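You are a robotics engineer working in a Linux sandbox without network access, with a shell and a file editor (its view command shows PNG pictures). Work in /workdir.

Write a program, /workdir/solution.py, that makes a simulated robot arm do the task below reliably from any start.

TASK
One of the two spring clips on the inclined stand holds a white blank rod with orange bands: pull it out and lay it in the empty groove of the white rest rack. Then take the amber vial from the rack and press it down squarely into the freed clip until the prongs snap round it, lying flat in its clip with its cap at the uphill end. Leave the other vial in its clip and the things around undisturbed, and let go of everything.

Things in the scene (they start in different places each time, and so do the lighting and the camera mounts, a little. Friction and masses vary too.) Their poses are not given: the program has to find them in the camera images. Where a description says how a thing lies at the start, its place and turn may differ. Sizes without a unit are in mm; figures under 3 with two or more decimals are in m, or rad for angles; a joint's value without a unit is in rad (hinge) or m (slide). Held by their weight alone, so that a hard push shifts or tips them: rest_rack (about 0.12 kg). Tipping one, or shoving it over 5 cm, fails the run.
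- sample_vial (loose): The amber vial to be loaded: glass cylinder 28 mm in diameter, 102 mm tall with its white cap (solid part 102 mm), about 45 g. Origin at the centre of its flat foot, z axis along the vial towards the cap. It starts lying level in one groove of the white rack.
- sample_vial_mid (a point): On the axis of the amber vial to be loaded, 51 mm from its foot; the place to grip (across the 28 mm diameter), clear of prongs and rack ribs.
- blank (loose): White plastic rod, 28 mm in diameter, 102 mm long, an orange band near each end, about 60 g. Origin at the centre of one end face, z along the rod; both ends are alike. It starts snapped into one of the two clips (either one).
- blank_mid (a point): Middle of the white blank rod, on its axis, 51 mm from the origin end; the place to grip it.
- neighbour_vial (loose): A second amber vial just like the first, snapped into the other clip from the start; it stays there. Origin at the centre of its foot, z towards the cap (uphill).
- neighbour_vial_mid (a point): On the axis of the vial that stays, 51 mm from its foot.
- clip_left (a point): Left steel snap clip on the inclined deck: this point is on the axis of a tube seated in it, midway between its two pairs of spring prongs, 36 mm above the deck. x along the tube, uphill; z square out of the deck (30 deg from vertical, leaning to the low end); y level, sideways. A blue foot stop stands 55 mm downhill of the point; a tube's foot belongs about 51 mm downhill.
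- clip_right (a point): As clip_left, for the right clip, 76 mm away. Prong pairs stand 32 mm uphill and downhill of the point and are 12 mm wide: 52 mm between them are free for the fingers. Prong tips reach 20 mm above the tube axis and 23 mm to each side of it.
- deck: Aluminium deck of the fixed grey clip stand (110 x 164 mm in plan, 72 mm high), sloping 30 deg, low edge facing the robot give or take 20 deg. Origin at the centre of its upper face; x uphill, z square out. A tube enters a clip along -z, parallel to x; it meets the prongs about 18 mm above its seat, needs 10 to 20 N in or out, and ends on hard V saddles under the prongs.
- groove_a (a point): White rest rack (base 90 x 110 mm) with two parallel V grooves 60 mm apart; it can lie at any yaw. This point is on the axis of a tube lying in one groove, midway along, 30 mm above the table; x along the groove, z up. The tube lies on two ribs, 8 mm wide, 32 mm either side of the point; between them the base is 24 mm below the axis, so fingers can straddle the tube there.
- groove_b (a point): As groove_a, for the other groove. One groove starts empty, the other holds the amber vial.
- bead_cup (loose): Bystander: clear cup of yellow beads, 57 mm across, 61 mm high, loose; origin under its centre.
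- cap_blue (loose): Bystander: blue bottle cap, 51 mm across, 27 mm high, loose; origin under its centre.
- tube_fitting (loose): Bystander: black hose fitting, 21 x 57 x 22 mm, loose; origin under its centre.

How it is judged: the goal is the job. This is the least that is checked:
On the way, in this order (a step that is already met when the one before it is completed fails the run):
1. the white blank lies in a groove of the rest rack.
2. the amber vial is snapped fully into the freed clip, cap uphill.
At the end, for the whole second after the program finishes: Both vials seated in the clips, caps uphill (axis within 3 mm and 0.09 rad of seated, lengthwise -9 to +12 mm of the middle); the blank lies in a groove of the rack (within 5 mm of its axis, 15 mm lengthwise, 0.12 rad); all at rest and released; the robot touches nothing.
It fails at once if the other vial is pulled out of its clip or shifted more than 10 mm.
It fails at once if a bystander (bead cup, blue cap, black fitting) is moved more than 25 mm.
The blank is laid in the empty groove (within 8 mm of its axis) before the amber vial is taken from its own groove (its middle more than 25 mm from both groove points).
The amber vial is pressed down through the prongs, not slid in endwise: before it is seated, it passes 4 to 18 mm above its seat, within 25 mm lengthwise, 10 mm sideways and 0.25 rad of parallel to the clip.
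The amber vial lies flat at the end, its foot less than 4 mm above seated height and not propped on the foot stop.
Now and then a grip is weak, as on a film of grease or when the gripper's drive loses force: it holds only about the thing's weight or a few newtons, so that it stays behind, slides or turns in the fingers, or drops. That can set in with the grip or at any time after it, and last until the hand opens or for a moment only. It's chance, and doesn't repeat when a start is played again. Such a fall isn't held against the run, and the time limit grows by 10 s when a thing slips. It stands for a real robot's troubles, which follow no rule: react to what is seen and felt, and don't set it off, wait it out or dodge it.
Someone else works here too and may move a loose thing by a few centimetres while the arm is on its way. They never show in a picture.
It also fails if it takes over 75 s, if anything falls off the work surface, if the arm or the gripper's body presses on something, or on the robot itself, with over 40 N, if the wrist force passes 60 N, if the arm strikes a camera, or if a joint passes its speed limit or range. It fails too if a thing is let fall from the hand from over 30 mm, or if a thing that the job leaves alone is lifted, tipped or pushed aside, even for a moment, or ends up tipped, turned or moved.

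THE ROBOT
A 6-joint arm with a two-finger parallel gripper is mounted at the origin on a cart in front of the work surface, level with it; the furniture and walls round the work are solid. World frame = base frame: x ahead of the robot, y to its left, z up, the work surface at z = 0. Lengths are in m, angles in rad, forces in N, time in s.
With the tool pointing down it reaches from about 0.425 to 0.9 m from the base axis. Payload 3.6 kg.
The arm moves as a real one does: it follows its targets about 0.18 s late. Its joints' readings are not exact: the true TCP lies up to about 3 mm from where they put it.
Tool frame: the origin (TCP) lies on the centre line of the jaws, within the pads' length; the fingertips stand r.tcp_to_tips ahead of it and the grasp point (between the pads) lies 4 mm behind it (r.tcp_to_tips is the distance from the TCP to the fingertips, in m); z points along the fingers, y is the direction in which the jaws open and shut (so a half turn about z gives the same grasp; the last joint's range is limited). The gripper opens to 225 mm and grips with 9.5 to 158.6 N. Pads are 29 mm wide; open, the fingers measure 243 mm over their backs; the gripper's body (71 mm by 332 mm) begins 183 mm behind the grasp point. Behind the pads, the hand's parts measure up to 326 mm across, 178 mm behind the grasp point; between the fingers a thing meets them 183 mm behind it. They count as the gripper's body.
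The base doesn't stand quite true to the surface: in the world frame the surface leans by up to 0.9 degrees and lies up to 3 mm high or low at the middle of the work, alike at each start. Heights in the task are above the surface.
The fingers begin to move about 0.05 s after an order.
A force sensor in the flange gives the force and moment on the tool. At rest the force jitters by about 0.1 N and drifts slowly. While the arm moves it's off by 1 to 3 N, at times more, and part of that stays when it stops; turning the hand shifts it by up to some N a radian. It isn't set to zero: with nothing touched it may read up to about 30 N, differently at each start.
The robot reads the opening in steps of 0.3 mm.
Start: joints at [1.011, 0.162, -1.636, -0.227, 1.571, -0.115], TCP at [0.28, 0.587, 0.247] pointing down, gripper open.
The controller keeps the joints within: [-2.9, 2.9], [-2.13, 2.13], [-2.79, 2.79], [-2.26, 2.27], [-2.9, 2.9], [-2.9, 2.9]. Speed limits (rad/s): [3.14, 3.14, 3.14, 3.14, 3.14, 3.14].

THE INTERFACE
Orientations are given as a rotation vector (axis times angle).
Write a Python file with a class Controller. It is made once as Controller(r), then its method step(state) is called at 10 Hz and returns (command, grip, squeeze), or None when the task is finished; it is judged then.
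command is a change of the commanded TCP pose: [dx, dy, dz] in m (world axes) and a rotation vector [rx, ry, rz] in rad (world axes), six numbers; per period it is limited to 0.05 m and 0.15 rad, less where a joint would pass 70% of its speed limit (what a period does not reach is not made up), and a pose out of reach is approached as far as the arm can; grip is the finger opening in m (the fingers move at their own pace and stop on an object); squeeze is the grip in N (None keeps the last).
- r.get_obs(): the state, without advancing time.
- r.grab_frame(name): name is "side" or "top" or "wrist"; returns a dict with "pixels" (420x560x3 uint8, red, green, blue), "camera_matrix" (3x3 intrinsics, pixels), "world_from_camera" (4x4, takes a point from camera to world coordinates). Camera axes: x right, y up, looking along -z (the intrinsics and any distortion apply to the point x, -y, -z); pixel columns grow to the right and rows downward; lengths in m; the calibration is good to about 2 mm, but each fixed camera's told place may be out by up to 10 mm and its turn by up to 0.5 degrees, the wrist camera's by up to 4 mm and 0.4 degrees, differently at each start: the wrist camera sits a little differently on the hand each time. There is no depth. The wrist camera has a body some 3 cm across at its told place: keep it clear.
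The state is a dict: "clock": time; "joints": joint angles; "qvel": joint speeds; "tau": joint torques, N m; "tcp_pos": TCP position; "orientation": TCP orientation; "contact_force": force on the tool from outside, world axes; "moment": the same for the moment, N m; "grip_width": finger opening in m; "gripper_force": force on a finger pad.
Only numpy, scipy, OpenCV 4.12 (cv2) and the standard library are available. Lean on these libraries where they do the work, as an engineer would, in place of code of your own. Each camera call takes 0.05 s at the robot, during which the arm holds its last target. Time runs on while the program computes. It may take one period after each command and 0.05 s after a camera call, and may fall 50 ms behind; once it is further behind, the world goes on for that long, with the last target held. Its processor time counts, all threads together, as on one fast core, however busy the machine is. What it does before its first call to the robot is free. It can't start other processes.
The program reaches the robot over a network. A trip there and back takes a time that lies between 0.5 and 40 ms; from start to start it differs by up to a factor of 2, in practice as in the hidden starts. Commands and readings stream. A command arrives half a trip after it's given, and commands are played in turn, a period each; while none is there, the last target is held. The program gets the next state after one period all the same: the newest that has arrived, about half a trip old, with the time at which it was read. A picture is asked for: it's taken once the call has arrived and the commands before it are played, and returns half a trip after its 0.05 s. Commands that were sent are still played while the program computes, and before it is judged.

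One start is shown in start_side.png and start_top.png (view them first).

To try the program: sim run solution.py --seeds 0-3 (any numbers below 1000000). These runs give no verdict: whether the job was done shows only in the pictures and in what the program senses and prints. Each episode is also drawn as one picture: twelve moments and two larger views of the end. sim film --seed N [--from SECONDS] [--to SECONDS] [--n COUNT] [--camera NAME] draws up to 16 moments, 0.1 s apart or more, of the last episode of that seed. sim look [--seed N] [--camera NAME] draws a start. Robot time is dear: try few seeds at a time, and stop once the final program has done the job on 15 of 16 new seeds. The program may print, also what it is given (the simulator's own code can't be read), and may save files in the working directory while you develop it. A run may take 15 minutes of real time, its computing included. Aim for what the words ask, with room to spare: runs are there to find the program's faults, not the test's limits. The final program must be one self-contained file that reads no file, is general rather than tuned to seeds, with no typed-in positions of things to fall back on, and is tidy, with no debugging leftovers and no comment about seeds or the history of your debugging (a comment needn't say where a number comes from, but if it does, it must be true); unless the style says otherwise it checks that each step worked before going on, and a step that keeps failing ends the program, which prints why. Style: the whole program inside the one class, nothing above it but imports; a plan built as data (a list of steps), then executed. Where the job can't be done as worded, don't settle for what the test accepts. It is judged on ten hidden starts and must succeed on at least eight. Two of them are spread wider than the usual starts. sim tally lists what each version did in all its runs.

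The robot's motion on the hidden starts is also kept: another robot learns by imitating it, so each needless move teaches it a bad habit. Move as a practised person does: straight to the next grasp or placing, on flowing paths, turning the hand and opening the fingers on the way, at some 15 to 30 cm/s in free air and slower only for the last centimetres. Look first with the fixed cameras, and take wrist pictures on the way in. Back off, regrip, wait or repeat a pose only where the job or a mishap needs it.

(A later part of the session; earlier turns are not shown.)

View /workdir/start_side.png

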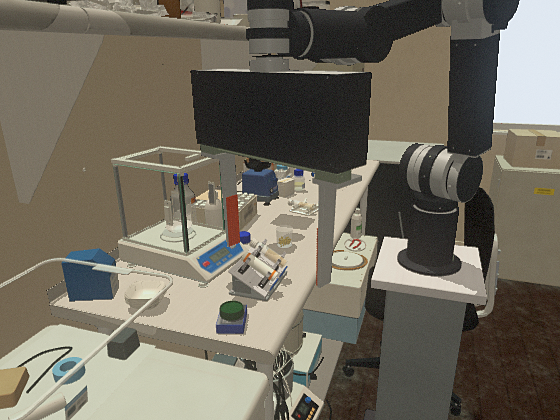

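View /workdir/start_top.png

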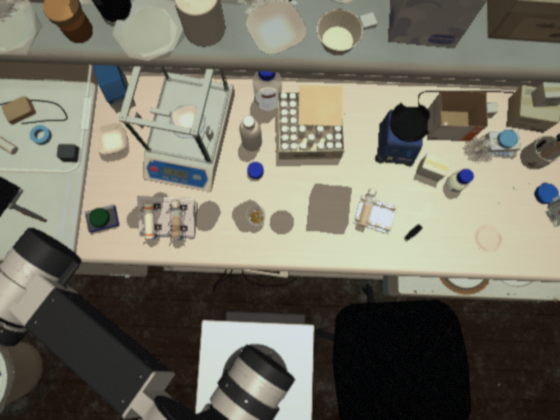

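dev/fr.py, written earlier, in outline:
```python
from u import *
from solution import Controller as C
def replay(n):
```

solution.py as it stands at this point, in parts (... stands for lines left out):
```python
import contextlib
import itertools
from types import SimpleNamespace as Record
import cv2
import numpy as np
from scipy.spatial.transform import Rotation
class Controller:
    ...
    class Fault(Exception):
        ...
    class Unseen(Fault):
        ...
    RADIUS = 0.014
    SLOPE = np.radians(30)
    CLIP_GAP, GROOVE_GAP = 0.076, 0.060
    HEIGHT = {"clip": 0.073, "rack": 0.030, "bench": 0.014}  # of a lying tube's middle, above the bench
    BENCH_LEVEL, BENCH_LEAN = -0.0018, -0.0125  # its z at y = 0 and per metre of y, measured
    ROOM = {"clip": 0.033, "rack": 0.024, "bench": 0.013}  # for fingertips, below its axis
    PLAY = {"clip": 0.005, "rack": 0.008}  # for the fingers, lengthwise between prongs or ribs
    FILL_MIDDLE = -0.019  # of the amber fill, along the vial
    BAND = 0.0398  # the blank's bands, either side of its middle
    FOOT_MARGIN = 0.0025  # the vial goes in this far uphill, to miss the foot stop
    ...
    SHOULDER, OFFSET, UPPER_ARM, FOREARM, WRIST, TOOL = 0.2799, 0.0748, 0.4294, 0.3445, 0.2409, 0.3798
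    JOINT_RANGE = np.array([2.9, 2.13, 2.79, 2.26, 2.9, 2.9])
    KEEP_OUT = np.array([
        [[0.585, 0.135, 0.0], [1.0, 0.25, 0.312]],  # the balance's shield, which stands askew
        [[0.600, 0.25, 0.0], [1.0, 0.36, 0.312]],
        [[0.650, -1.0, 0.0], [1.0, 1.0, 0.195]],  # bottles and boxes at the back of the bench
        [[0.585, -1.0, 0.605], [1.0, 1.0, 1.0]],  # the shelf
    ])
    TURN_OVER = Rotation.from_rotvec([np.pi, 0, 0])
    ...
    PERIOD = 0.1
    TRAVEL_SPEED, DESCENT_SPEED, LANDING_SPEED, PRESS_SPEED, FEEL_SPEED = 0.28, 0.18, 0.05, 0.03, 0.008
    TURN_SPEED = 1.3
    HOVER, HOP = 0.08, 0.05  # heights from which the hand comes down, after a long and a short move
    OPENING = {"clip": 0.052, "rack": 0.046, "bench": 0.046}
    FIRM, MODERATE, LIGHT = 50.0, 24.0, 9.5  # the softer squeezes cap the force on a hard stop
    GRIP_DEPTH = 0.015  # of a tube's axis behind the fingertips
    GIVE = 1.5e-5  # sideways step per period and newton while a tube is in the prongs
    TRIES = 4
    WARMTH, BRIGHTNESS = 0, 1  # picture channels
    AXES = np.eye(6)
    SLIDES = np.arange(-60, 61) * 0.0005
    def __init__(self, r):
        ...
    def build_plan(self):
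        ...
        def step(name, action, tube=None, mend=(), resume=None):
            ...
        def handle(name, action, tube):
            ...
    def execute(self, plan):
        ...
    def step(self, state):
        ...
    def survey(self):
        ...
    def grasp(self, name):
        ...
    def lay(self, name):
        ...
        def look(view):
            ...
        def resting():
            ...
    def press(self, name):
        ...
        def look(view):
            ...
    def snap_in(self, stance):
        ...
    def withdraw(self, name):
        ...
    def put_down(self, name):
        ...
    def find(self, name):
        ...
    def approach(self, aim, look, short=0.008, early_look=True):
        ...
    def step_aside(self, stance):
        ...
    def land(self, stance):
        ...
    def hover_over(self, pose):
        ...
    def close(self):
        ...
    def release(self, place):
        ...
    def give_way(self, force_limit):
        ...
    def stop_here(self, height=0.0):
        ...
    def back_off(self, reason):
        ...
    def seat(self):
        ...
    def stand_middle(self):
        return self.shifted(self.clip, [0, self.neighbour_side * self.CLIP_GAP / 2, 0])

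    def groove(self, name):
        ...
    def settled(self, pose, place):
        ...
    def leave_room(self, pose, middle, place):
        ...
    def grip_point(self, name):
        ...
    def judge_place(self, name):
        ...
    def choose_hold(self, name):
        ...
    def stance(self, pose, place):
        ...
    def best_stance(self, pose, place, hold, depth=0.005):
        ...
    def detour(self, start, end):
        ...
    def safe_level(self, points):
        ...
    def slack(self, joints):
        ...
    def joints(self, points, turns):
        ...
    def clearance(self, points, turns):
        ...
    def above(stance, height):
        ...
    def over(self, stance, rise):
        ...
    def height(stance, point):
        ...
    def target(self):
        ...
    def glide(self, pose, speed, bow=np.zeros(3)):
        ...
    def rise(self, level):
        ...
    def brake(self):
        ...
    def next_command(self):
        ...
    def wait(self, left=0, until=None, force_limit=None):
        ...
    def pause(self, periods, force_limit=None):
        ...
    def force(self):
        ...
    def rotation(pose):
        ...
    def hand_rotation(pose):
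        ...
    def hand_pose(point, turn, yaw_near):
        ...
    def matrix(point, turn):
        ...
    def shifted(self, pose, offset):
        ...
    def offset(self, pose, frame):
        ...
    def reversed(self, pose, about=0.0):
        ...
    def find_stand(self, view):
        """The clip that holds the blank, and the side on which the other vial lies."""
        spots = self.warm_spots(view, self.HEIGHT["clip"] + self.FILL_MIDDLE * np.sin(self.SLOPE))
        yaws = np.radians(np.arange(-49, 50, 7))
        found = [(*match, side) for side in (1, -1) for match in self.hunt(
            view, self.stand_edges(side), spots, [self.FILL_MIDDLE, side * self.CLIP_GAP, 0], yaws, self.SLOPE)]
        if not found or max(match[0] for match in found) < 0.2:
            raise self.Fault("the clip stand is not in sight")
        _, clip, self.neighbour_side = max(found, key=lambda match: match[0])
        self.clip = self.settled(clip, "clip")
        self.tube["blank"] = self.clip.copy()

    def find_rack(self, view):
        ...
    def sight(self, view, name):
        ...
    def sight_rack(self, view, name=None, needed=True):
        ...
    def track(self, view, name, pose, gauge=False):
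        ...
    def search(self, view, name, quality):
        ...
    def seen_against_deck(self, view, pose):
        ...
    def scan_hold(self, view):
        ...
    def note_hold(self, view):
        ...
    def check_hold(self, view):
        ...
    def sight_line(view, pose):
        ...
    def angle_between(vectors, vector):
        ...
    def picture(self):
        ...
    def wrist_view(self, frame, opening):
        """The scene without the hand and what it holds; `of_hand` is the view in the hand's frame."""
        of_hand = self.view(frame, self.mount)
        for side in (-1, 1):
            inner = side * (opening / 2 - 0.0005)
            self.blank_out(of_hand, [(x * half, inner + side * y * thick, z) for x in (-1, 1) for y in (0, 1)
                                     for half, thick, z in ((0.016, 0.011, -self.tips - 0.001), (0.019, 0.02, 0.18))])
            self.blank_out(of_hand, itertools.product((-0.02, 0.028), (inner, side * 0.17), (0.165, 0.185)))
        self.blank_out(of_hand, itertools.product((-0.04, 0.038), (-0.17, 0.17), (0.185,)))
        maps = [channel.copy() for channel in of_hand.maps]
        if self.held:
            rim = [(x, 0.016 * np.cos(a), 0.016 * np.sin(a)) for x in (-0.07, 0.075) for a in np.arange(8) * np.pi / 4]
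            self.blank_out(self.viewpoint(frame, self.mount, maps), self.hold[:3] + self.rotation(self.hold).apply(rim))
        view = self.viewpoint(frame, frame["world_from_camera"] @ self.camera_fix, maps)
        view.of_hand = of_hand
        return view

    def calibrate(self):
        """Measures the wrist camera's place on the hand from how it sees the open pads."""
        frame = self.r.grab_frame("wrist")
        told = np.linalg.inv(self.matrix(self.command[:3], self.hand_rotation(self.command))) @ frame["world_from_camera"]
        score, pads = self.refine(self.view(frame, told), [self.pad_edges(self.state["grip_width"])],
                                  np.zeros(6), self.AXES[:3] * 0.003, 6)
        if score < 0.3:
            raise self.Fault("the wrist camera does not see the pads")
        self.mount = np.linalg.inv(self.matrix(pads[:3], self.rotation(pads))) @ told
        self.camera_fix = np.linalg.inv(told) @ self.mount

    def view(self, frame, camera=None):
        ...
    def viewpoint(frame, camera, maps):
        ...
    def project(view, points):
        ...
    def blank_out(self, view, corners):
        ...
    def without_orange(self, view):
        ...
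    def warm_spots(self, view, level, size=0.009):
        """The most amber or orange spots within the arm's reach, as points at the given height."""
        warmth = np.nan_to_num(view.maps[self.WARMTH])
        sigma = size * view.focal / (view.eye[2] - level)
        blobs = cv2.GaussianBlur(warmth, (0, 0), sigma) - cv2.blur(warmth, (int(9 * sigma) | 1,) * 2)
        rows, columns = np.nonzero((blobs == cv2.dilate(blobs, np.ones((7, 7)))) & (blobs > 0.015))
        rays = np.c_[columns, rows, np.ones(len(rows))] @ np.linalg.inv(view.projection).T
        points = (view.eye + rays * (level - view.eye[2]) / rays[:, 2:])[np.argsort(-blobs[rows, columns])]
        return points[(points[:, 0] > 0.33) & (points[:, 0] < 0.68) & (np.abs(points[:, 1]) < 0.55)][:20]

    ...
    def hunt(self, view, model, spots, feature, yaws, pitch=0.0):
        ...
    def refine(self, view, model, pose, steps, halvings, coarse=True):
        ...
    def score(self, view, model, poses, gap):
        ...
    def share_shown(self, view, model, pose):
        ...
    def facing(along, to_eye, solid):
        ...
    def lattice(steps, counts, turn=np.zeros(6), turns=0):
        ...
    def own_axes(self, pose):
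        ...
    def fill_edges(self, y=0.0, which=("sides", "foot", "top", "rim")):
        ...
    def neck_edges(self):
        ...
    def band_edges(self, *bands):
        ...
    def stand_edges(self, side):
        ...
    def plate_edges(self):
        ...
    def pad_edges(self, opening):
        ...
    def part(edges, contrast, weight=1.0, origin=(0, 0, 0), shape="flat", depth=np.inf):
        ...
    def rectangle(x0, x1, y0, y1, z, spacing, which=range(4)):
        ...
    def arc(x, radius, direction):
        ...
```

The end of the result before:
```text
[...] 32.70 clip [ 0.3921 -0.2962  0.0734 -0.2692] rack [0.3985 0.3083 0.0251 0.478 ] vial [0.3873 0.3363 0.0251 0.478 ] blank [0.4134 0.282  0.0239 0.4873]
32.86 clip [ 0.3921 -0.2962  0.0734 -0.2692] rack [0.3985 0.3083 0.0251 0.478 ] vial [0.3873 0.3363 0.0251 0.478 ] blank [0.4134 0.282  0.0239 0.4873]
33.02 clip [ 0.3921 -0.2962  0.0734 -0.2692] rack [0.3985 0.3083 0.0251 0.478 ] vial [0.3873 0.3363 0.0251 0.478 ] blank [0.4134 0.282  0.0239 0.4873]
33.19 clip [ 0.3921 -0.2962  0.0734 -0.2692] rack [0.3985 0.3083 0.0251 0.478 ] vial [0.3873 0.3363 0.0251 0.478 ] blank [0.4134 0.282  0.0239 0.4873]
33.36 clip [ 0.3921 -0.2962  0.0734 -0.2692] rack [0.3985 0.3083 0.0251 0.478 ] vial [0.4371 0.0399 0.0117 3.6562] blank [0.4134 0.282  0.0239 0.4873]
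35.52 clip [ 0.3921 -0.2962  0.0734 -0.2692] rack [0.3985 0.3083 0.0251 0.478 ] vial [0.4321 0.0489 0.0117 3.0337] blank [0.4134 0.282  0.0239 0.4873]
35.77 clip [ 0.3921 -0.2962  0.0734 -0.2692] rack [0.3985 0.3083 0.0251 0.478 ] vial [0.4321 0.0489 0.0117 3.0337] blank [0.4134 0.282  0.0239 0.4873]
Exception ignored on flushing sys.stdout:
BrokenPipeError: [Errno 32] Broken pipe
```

```bash
cd /workdir/dev; cat > t_f.py <<'E'
from fr import *
import copy
c,fs=replay(18);ims=[]
sel=[x for x in fs if 20.5<x[1]['state']['clock']<36]
for f,a,b in sel:
    for key in ('mount','camera_fix','held','hold','tube','place','rack','clip','free_side','neighbour_side'): setattr(c,key,copy.deepcopy(a[key]))
    v=c.wrist_view(f,a['state']['grip_width']);p=c.search(v,'vial',0.1)
    im=f['pixels'][...,::-1].copy();t='%.1f'%a['state']['clock']
    if p is not None:
        s=c.score(c.without_orange(v),c.marks['vial'],p[None],2*np.linalg.norm(p[:3]-v.eye)/v.focal)[0];n=c.score(v,[c.neck_edges()],p[None],.002)[0]
        draw(c,im,v,c.marks['vial'],p,(0,255,255),1,(0,0));t+=' s%.2f n%.2f'%(s,n);print(t,p)
    cv2.putText(im,t,(5,20),0,.7,(0,0,255),2);ims.append(im[:340])
ims=[ims[i] for i in (0,1,3,6,7,8,9,11,12,13,14,15,17,19,21,22) if i<len(ims)]
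while len(ims)%4: ims.append(ims[0]*0)
cv2.imwrite('m.png',np.vstack([np.hstack(ims[i:i+4]) for i in range(0,len(ims),4)]))
E
python3 t_f.py
```

View /workdir/dev/m.png

```text
21.0 s0.21 n0.12 [0.4368 0.0359 0.0413 4.8165 0.     0.    ]
22.0 s0.28 n0.07 [ 0.4638  0.0749 -0.0103  6.8194 -0.      0.    ]
22.1 s0.21 n0.09 [ 0.467   0.0677  0.0392  7.0503 -0.      0.    ]
22.3 s0.22 n0.12 [ 0.4605  0.0737 -0.0075  6.9815 -0.      0.    ]
22.5 s0.23 n0.09 [ 0.4691  0.0648  0.0428  7.0028 -0.      0.    ]
22.6 s0.23 n0.18 [ 0.4677  0.0664  0.0155  6.7778 -0.      0.    ]
22.8 s0.27 n0.06 [0.4511 0.0469 0.035  5.4449 0.     0.    ]
23.4 s0.16 n0.07 [ 0.4657  0.0683  0.0177  6.8415 -0.      0.    ]
23.9 s0.23 n0.15 [ 0.4244 -0.4083  0.0046  5.7399  0.      0.    ]
25.6 s0.21 n0.08 [ 0.4202  0.08    0.0542  8.8961 -0.      0.    ]
25.8 s0.24 n0.17 [ 0.4171  0.0715  0.0341  8.9323 -0.      0.    ]
26.0 s0.28 n0.16 [0.453  0.0559 0.0369 5.587  0.     0.    ]
26.2 s0.13 n0.12 [ 0.4733  0.0464  0.0135  6.0365 -0.      0.    ]
28.1 s0.23 n0.14 [ 0.4249 -0.4072  0.0058  5.7224  0.      0.    ]
29.8 s0.22 n0.14 [0.4471 0.0509 0.0306 4.1737 0.     0.    ]
31.6 s0.23 n0.15 [ 0.4255 -0.4059  0.0083  5.7349  0.      0.    ]
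32.2 s0.38 n0.05 [0.4368 0.0416 0.0139 3.667  0.     0.    ]
32.4 s0.37 n0.04 [0.4381 0.0377 0.0227 3.6495 0.     0.    ]
32.5 s0.36 n0.04 [0.4368 0.0405 0.0187 3.6208 0.     0.    ]
32.7 s0.26 n0.05 [ 0.4747  0.0458  0.0492  6.8215 -0.      0.    ]
32.9 s0.37 n0.05 [0.4408 0.0311 0.0386 3.5299 0.     0.    ]
33.0 s0.38 n0.04 [ 0.4326  0.0509 -0.0045  3.6149  0.      0.    ]
33.2 s0.34 n0.06 [0.4368 0.0388 0.022  3.847  0.     0.    ]
33.4 s0.36 n0.05 [0.4371 0.0399 0.0193 3.6562 0.     0.    ]
35.5 s0.30 n0.08 [0.4455 0.0462 0.0193 5.7632 0.     0.    ]
35.8 s0.14 n0.17 [ 0.4161  0.0663 -0.0042  9.0981 -0.      0.    ]
```

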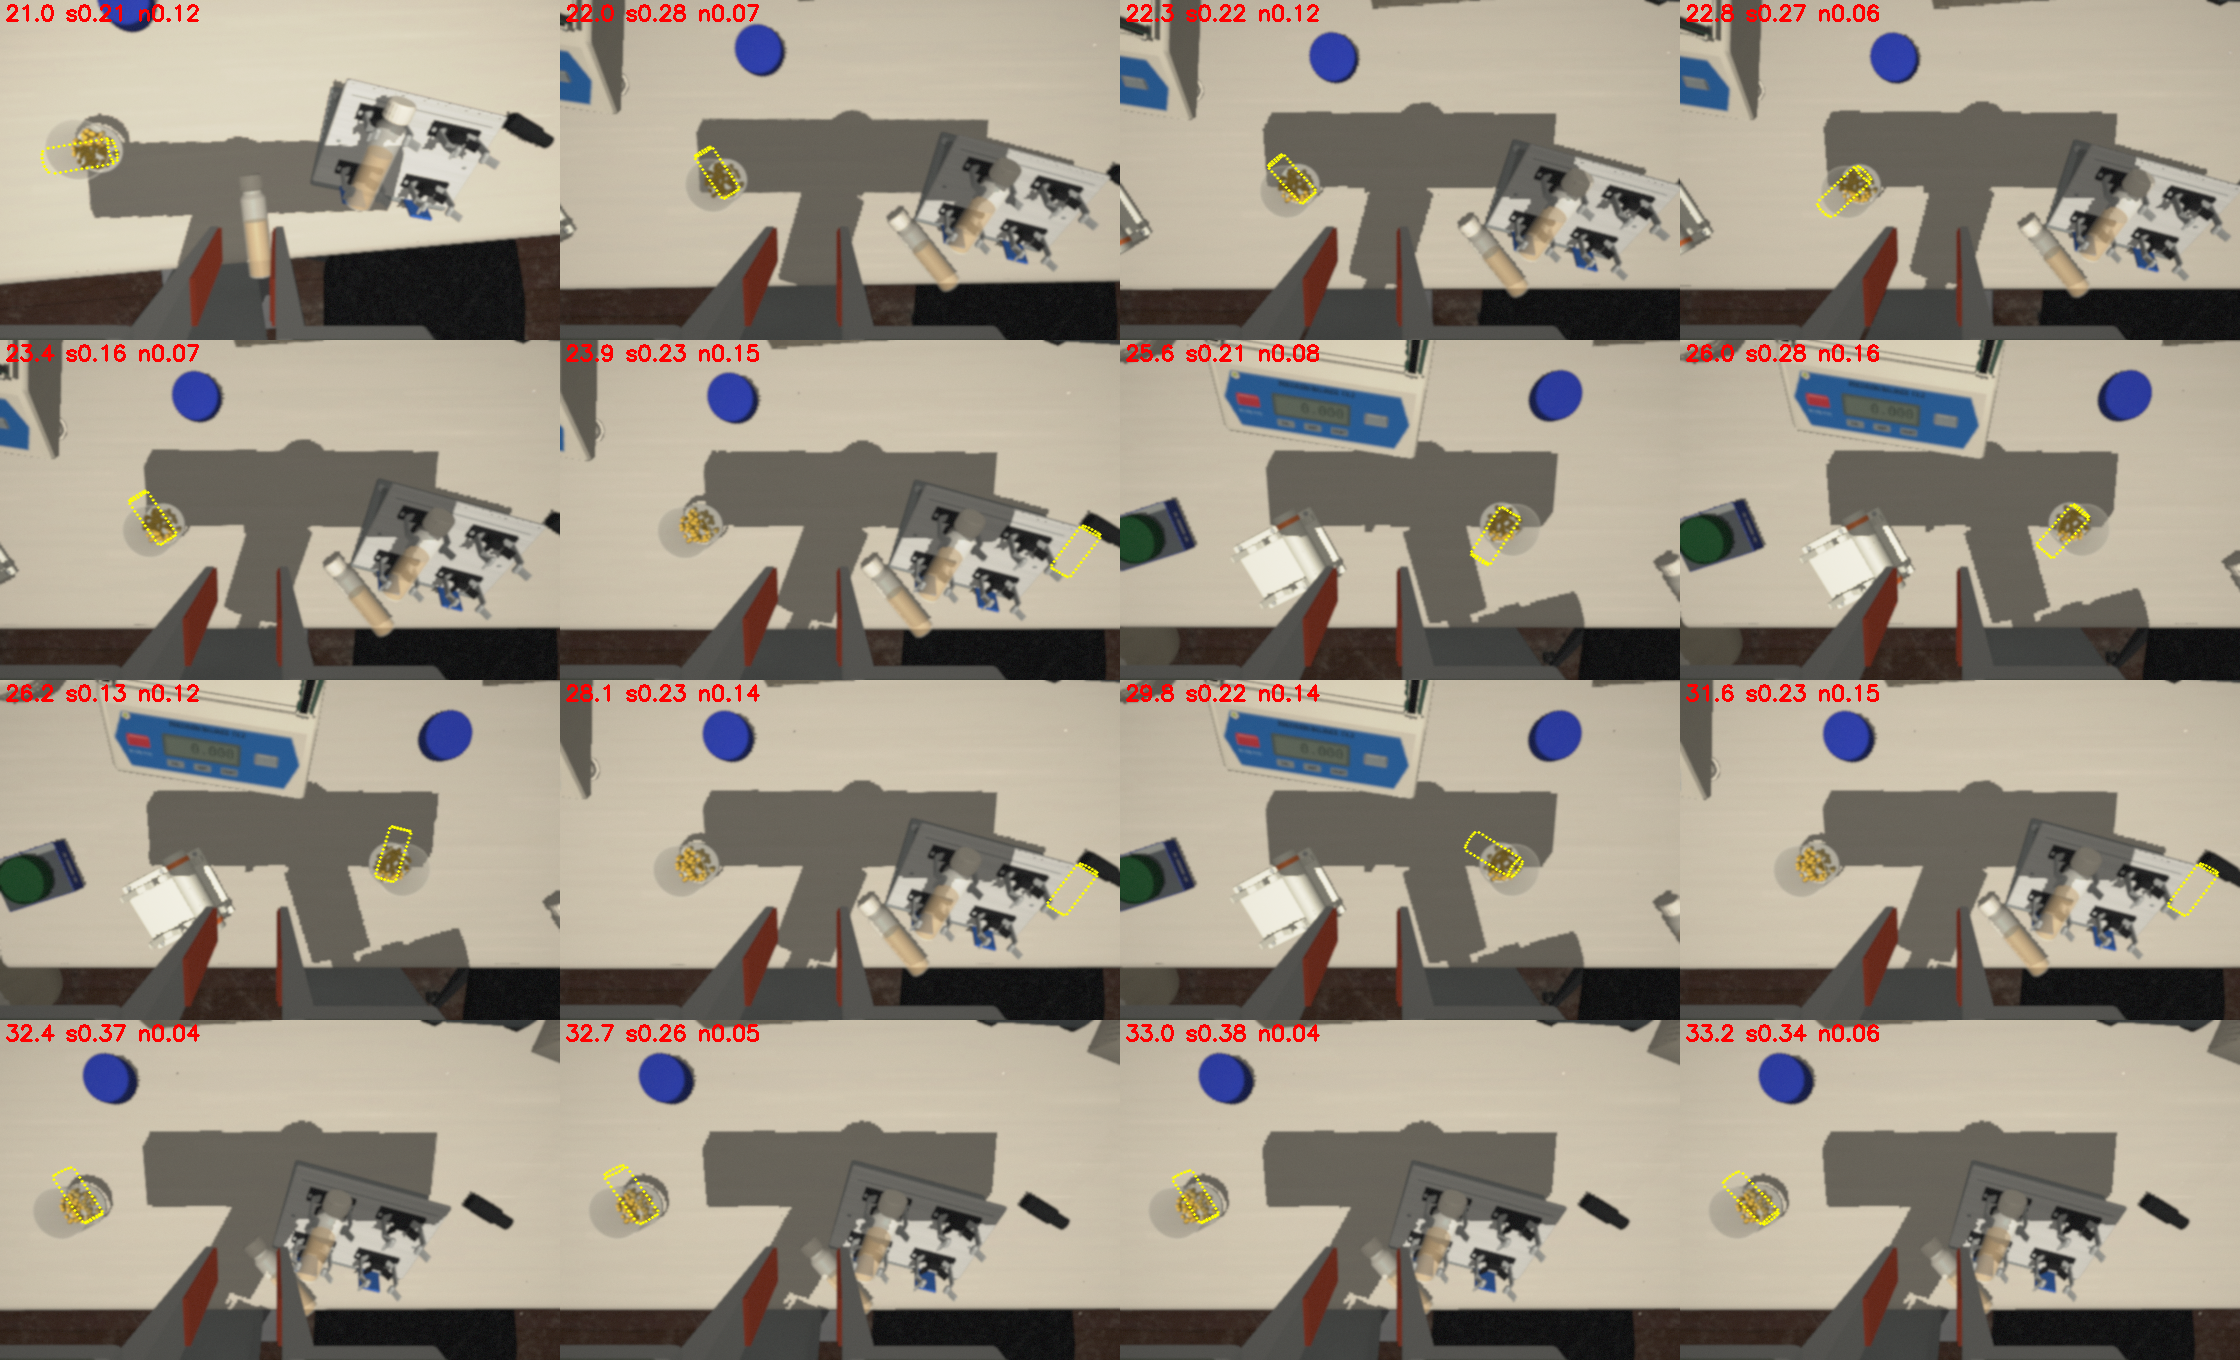

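```bash
cd /workdir/dev; sed -i 's/(points\[:, 0\] > 0.33)/(points[:, 0] > 0.3)/' ../solution.py; python3 t_f.py; cat > t_n.py <<'E'
from fr import *
import copy
for n in (3,4,5,6,7,8,9,10,11,13,15,16):
    c,fs=replay(n);out=[]
    top=[e for e in load(n) if e[0]=='frame' and e[1]=='top'][0][2]
    for f,a,b in fs:
        if a['held']: continue
        for key in ('mount','camera_fix','held','hold','tube','place','rack','clip','free_side','neighbour_side'): setattr(c,key,copy.deepcopy(b[key]))
        c.held=None;v=c.wrist_view(f,a['state']['grip_width']);p=c.search(v,'vial',.3)
        if p is None: continue
        s=c.score(c.without_orange(v),c.marks['vial'],p[None],2*np.linalg.norm(p[:3]-v.eye)/v.focal)[0];k=c.score(v,[c.neck_edges()],p[None],.002)[0]
        out.append('%s%.2f/%.2f'%('' if np.linalg.norm(p[:2]-b['tube']['vial'][:2])<.025 else 'FALSE ',s,k))
    v=c.view(top);p=c.search(v,'vial',.3)
    print(n,*out,'top %.2f'%c.score(v,[c.neck_edges()],p[None],.002)[0])
E
python3 t_n.py; cat t_top4.py
```

```text
21.0 s0.44 n0.61 [ 0.3418 -0.1076  0.011   0.045   0.      0.    ]
22.0 s0.50 n0.76 [ 0.3548 -0.1828  0.0262  0.6529  0.      0.    ]
22.1 s0.50 n0.74 [ 0.3547 -0.1833  0.0254  0.6591  0.      0.    ]
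22.3 s0.50 n0.73 [ 0.3544 -0.1835  0.0247  0.6566  0.      0.    ]
22.5 s0.50 n0.77 [ 0.3557 -0.1829  0.0282  0.6529  0.      0.    ]
22.6 s0.51 n0.74 [ 0.3543 -0.1838  0.0247  0.6554  0.      0.    ]
22.8 s0.50 n0.74 [ 0.3545 -0.1835  0.0247  0.6554  0.      0.    ]
23.4 s0.50 n0.76 [ 0.3546 -0.1846  0.0254  0.6529  0.      0.    ]
23.9 s0.51 n0.76 [ 0.3552 -0.1847  0.0276  0.6483  0.      0.    ]
25.6 s0.35 n0.57 [ 0.3072 -0.023   0.0278  4.7474 -0.      0.    ]
25.8 s0.37 n0.39 [ 0.2931 -0.0342 -0.0069  4.7861 -0.      0.    ]
26.0 s0.36 n0.48 [ 0.2963 -0.0278  0.0015  4.7657 -0.      0.    ]
26.2 s0.36 n0.49 [ 0.2966 -0.0271  0.0027  4.7632 -0.      0.    ]
28.1 s0.50 n0.76 [ 0.3557 -0.1848  0.029   0.6521  0.      0.    ]
29.8 s0.35 n0.56 [ 0.3058 -0.024   0.0233  4.7511 -0.      0.    ]
31.6 s0.50 n0.75 [ 0.3547 -0.1851  0.0262  0.6483  0.      0.    ]
32.2 s0.38 n0.05 [0.4368 0.0416 0.0139 3.667  0.     0.    ]
32.4 s0.37 n0.04 [0.4381 0.0377 0.0227 3.6495 0.     0.    ]
32.5 s0.36 n0.04 [0.4368 0.0405 0.0187 3.6208 0.     0.    ]
32.7 s0.26 n0.05 [ 0.4747  0.0458  0.0492  6.8215 -0.      0.    ]
32.9 s0.37 n0.05 [0.4408 0.0311 0.0386 3.5299 0.     0.    ]
33.0 s0.38 n0.04 [ 0.4326  0.0509 -0.0045  3.6149  0.      0.    ]
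33.2 s0.34 n0.06 [0.4368 0.0388 0.022  3.847  0.     0.    ]
33.4 s0.36 n0.05 [0.4371 0.0399 0.0193 3.6562 0.     0.    ]
35.5 s0.30 n0.08 [0.4455 0.0462 0.0193 5.7632 0.     0.    ]
35.8 s0.14 n0.17 [ 0.4161  0.0663 -0.0042  9.0981 -0.      0.    ]
3 0.51/0.53 FALSE 0.23/0.24 0.49/0.57 0.48/0.73 top 0.52
4 0.45/0.50 0.44/0.76 top 0.29
5 0.41/0.60 0.52/0.81 top 0.43
6 0.44/0.56 0.44/0.77 top 0.20
7 0.52/0.60 0.51/0.58 0.51/0.62 0.50/0.60 0.52/0.59 0.50/0.57 0.51/0.60 top 0.31
8 0.44/0.56 0.43/0.54 0.43/0.56 0.43/0.56 0.44/0.56 0.43/0.56 0.43/0.55 top 0.34
9 FALSE 0.25/0.09 FALSE 0.26/0.12 0.42/0.50 0.42/0.51 0.42/0.56 0.42/0.55 0.43/0.60 0.42/0.63 0.43/0.62 top 0.37
10 FALSE 0.32/0.34 FALSE 0.46/0.48 0.41/0.47 0.41/0.58 0.41/0.55 0.42/0.58 0.41/0.51 0.41/0.59 0.41/0.54 0.49/0.75 top 0.41
11 0.41/0.45 0.35/0.42 top 0.42
13 0.58/0.46 0.45/0.49 0.47/0.70 top 0.26
15 0.39/0.67 0.37/0.63 0.40/0.62 0.40/0.65 0.40/0.72 top 0.26
16 0.41/0.76 0.42/0.63 0.42/0.67 0.42/0.70 0.47/0.64 top 0.42
from u import *
from solution import Controller as C
d=pickle.load(open(glob.glob('start_*')[0],'rb'));c=C(Fake());out=[]
for n in range(64):
    f=dict(d['top']);f['pixels']=cv2.imread(f'top_{n}.png')[...,::-1].copy();v=c.view(f);c.find_stand(v);c.find_rack(v)
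    sp=c.warm_spots(v,.03);sp=sp[np.linalg.norm(sp[:,:2]-c.stand_middle()[:2],axis=1)>.1]
    m=c.hunt(v,c.marks['vial'],sp,[-.019,0,0],np.radians(np.arange(0,180,10)))
    good=[s for s,p in m if np.linalg.norm(p[:2]-c.tube['vial'][:2])<.06];bad=[(s,*p[:2]) for s,p in m if np.linalg.norm(p[:2]-c.tube['vial'][:2])>=.06]
    out.append((n,max(good),*max(bad,default=(0,0,0))))
out=np.array(out);print(out[np.argsort(out[:,1]-out[:,2])][:8],out[:,1].min())
```

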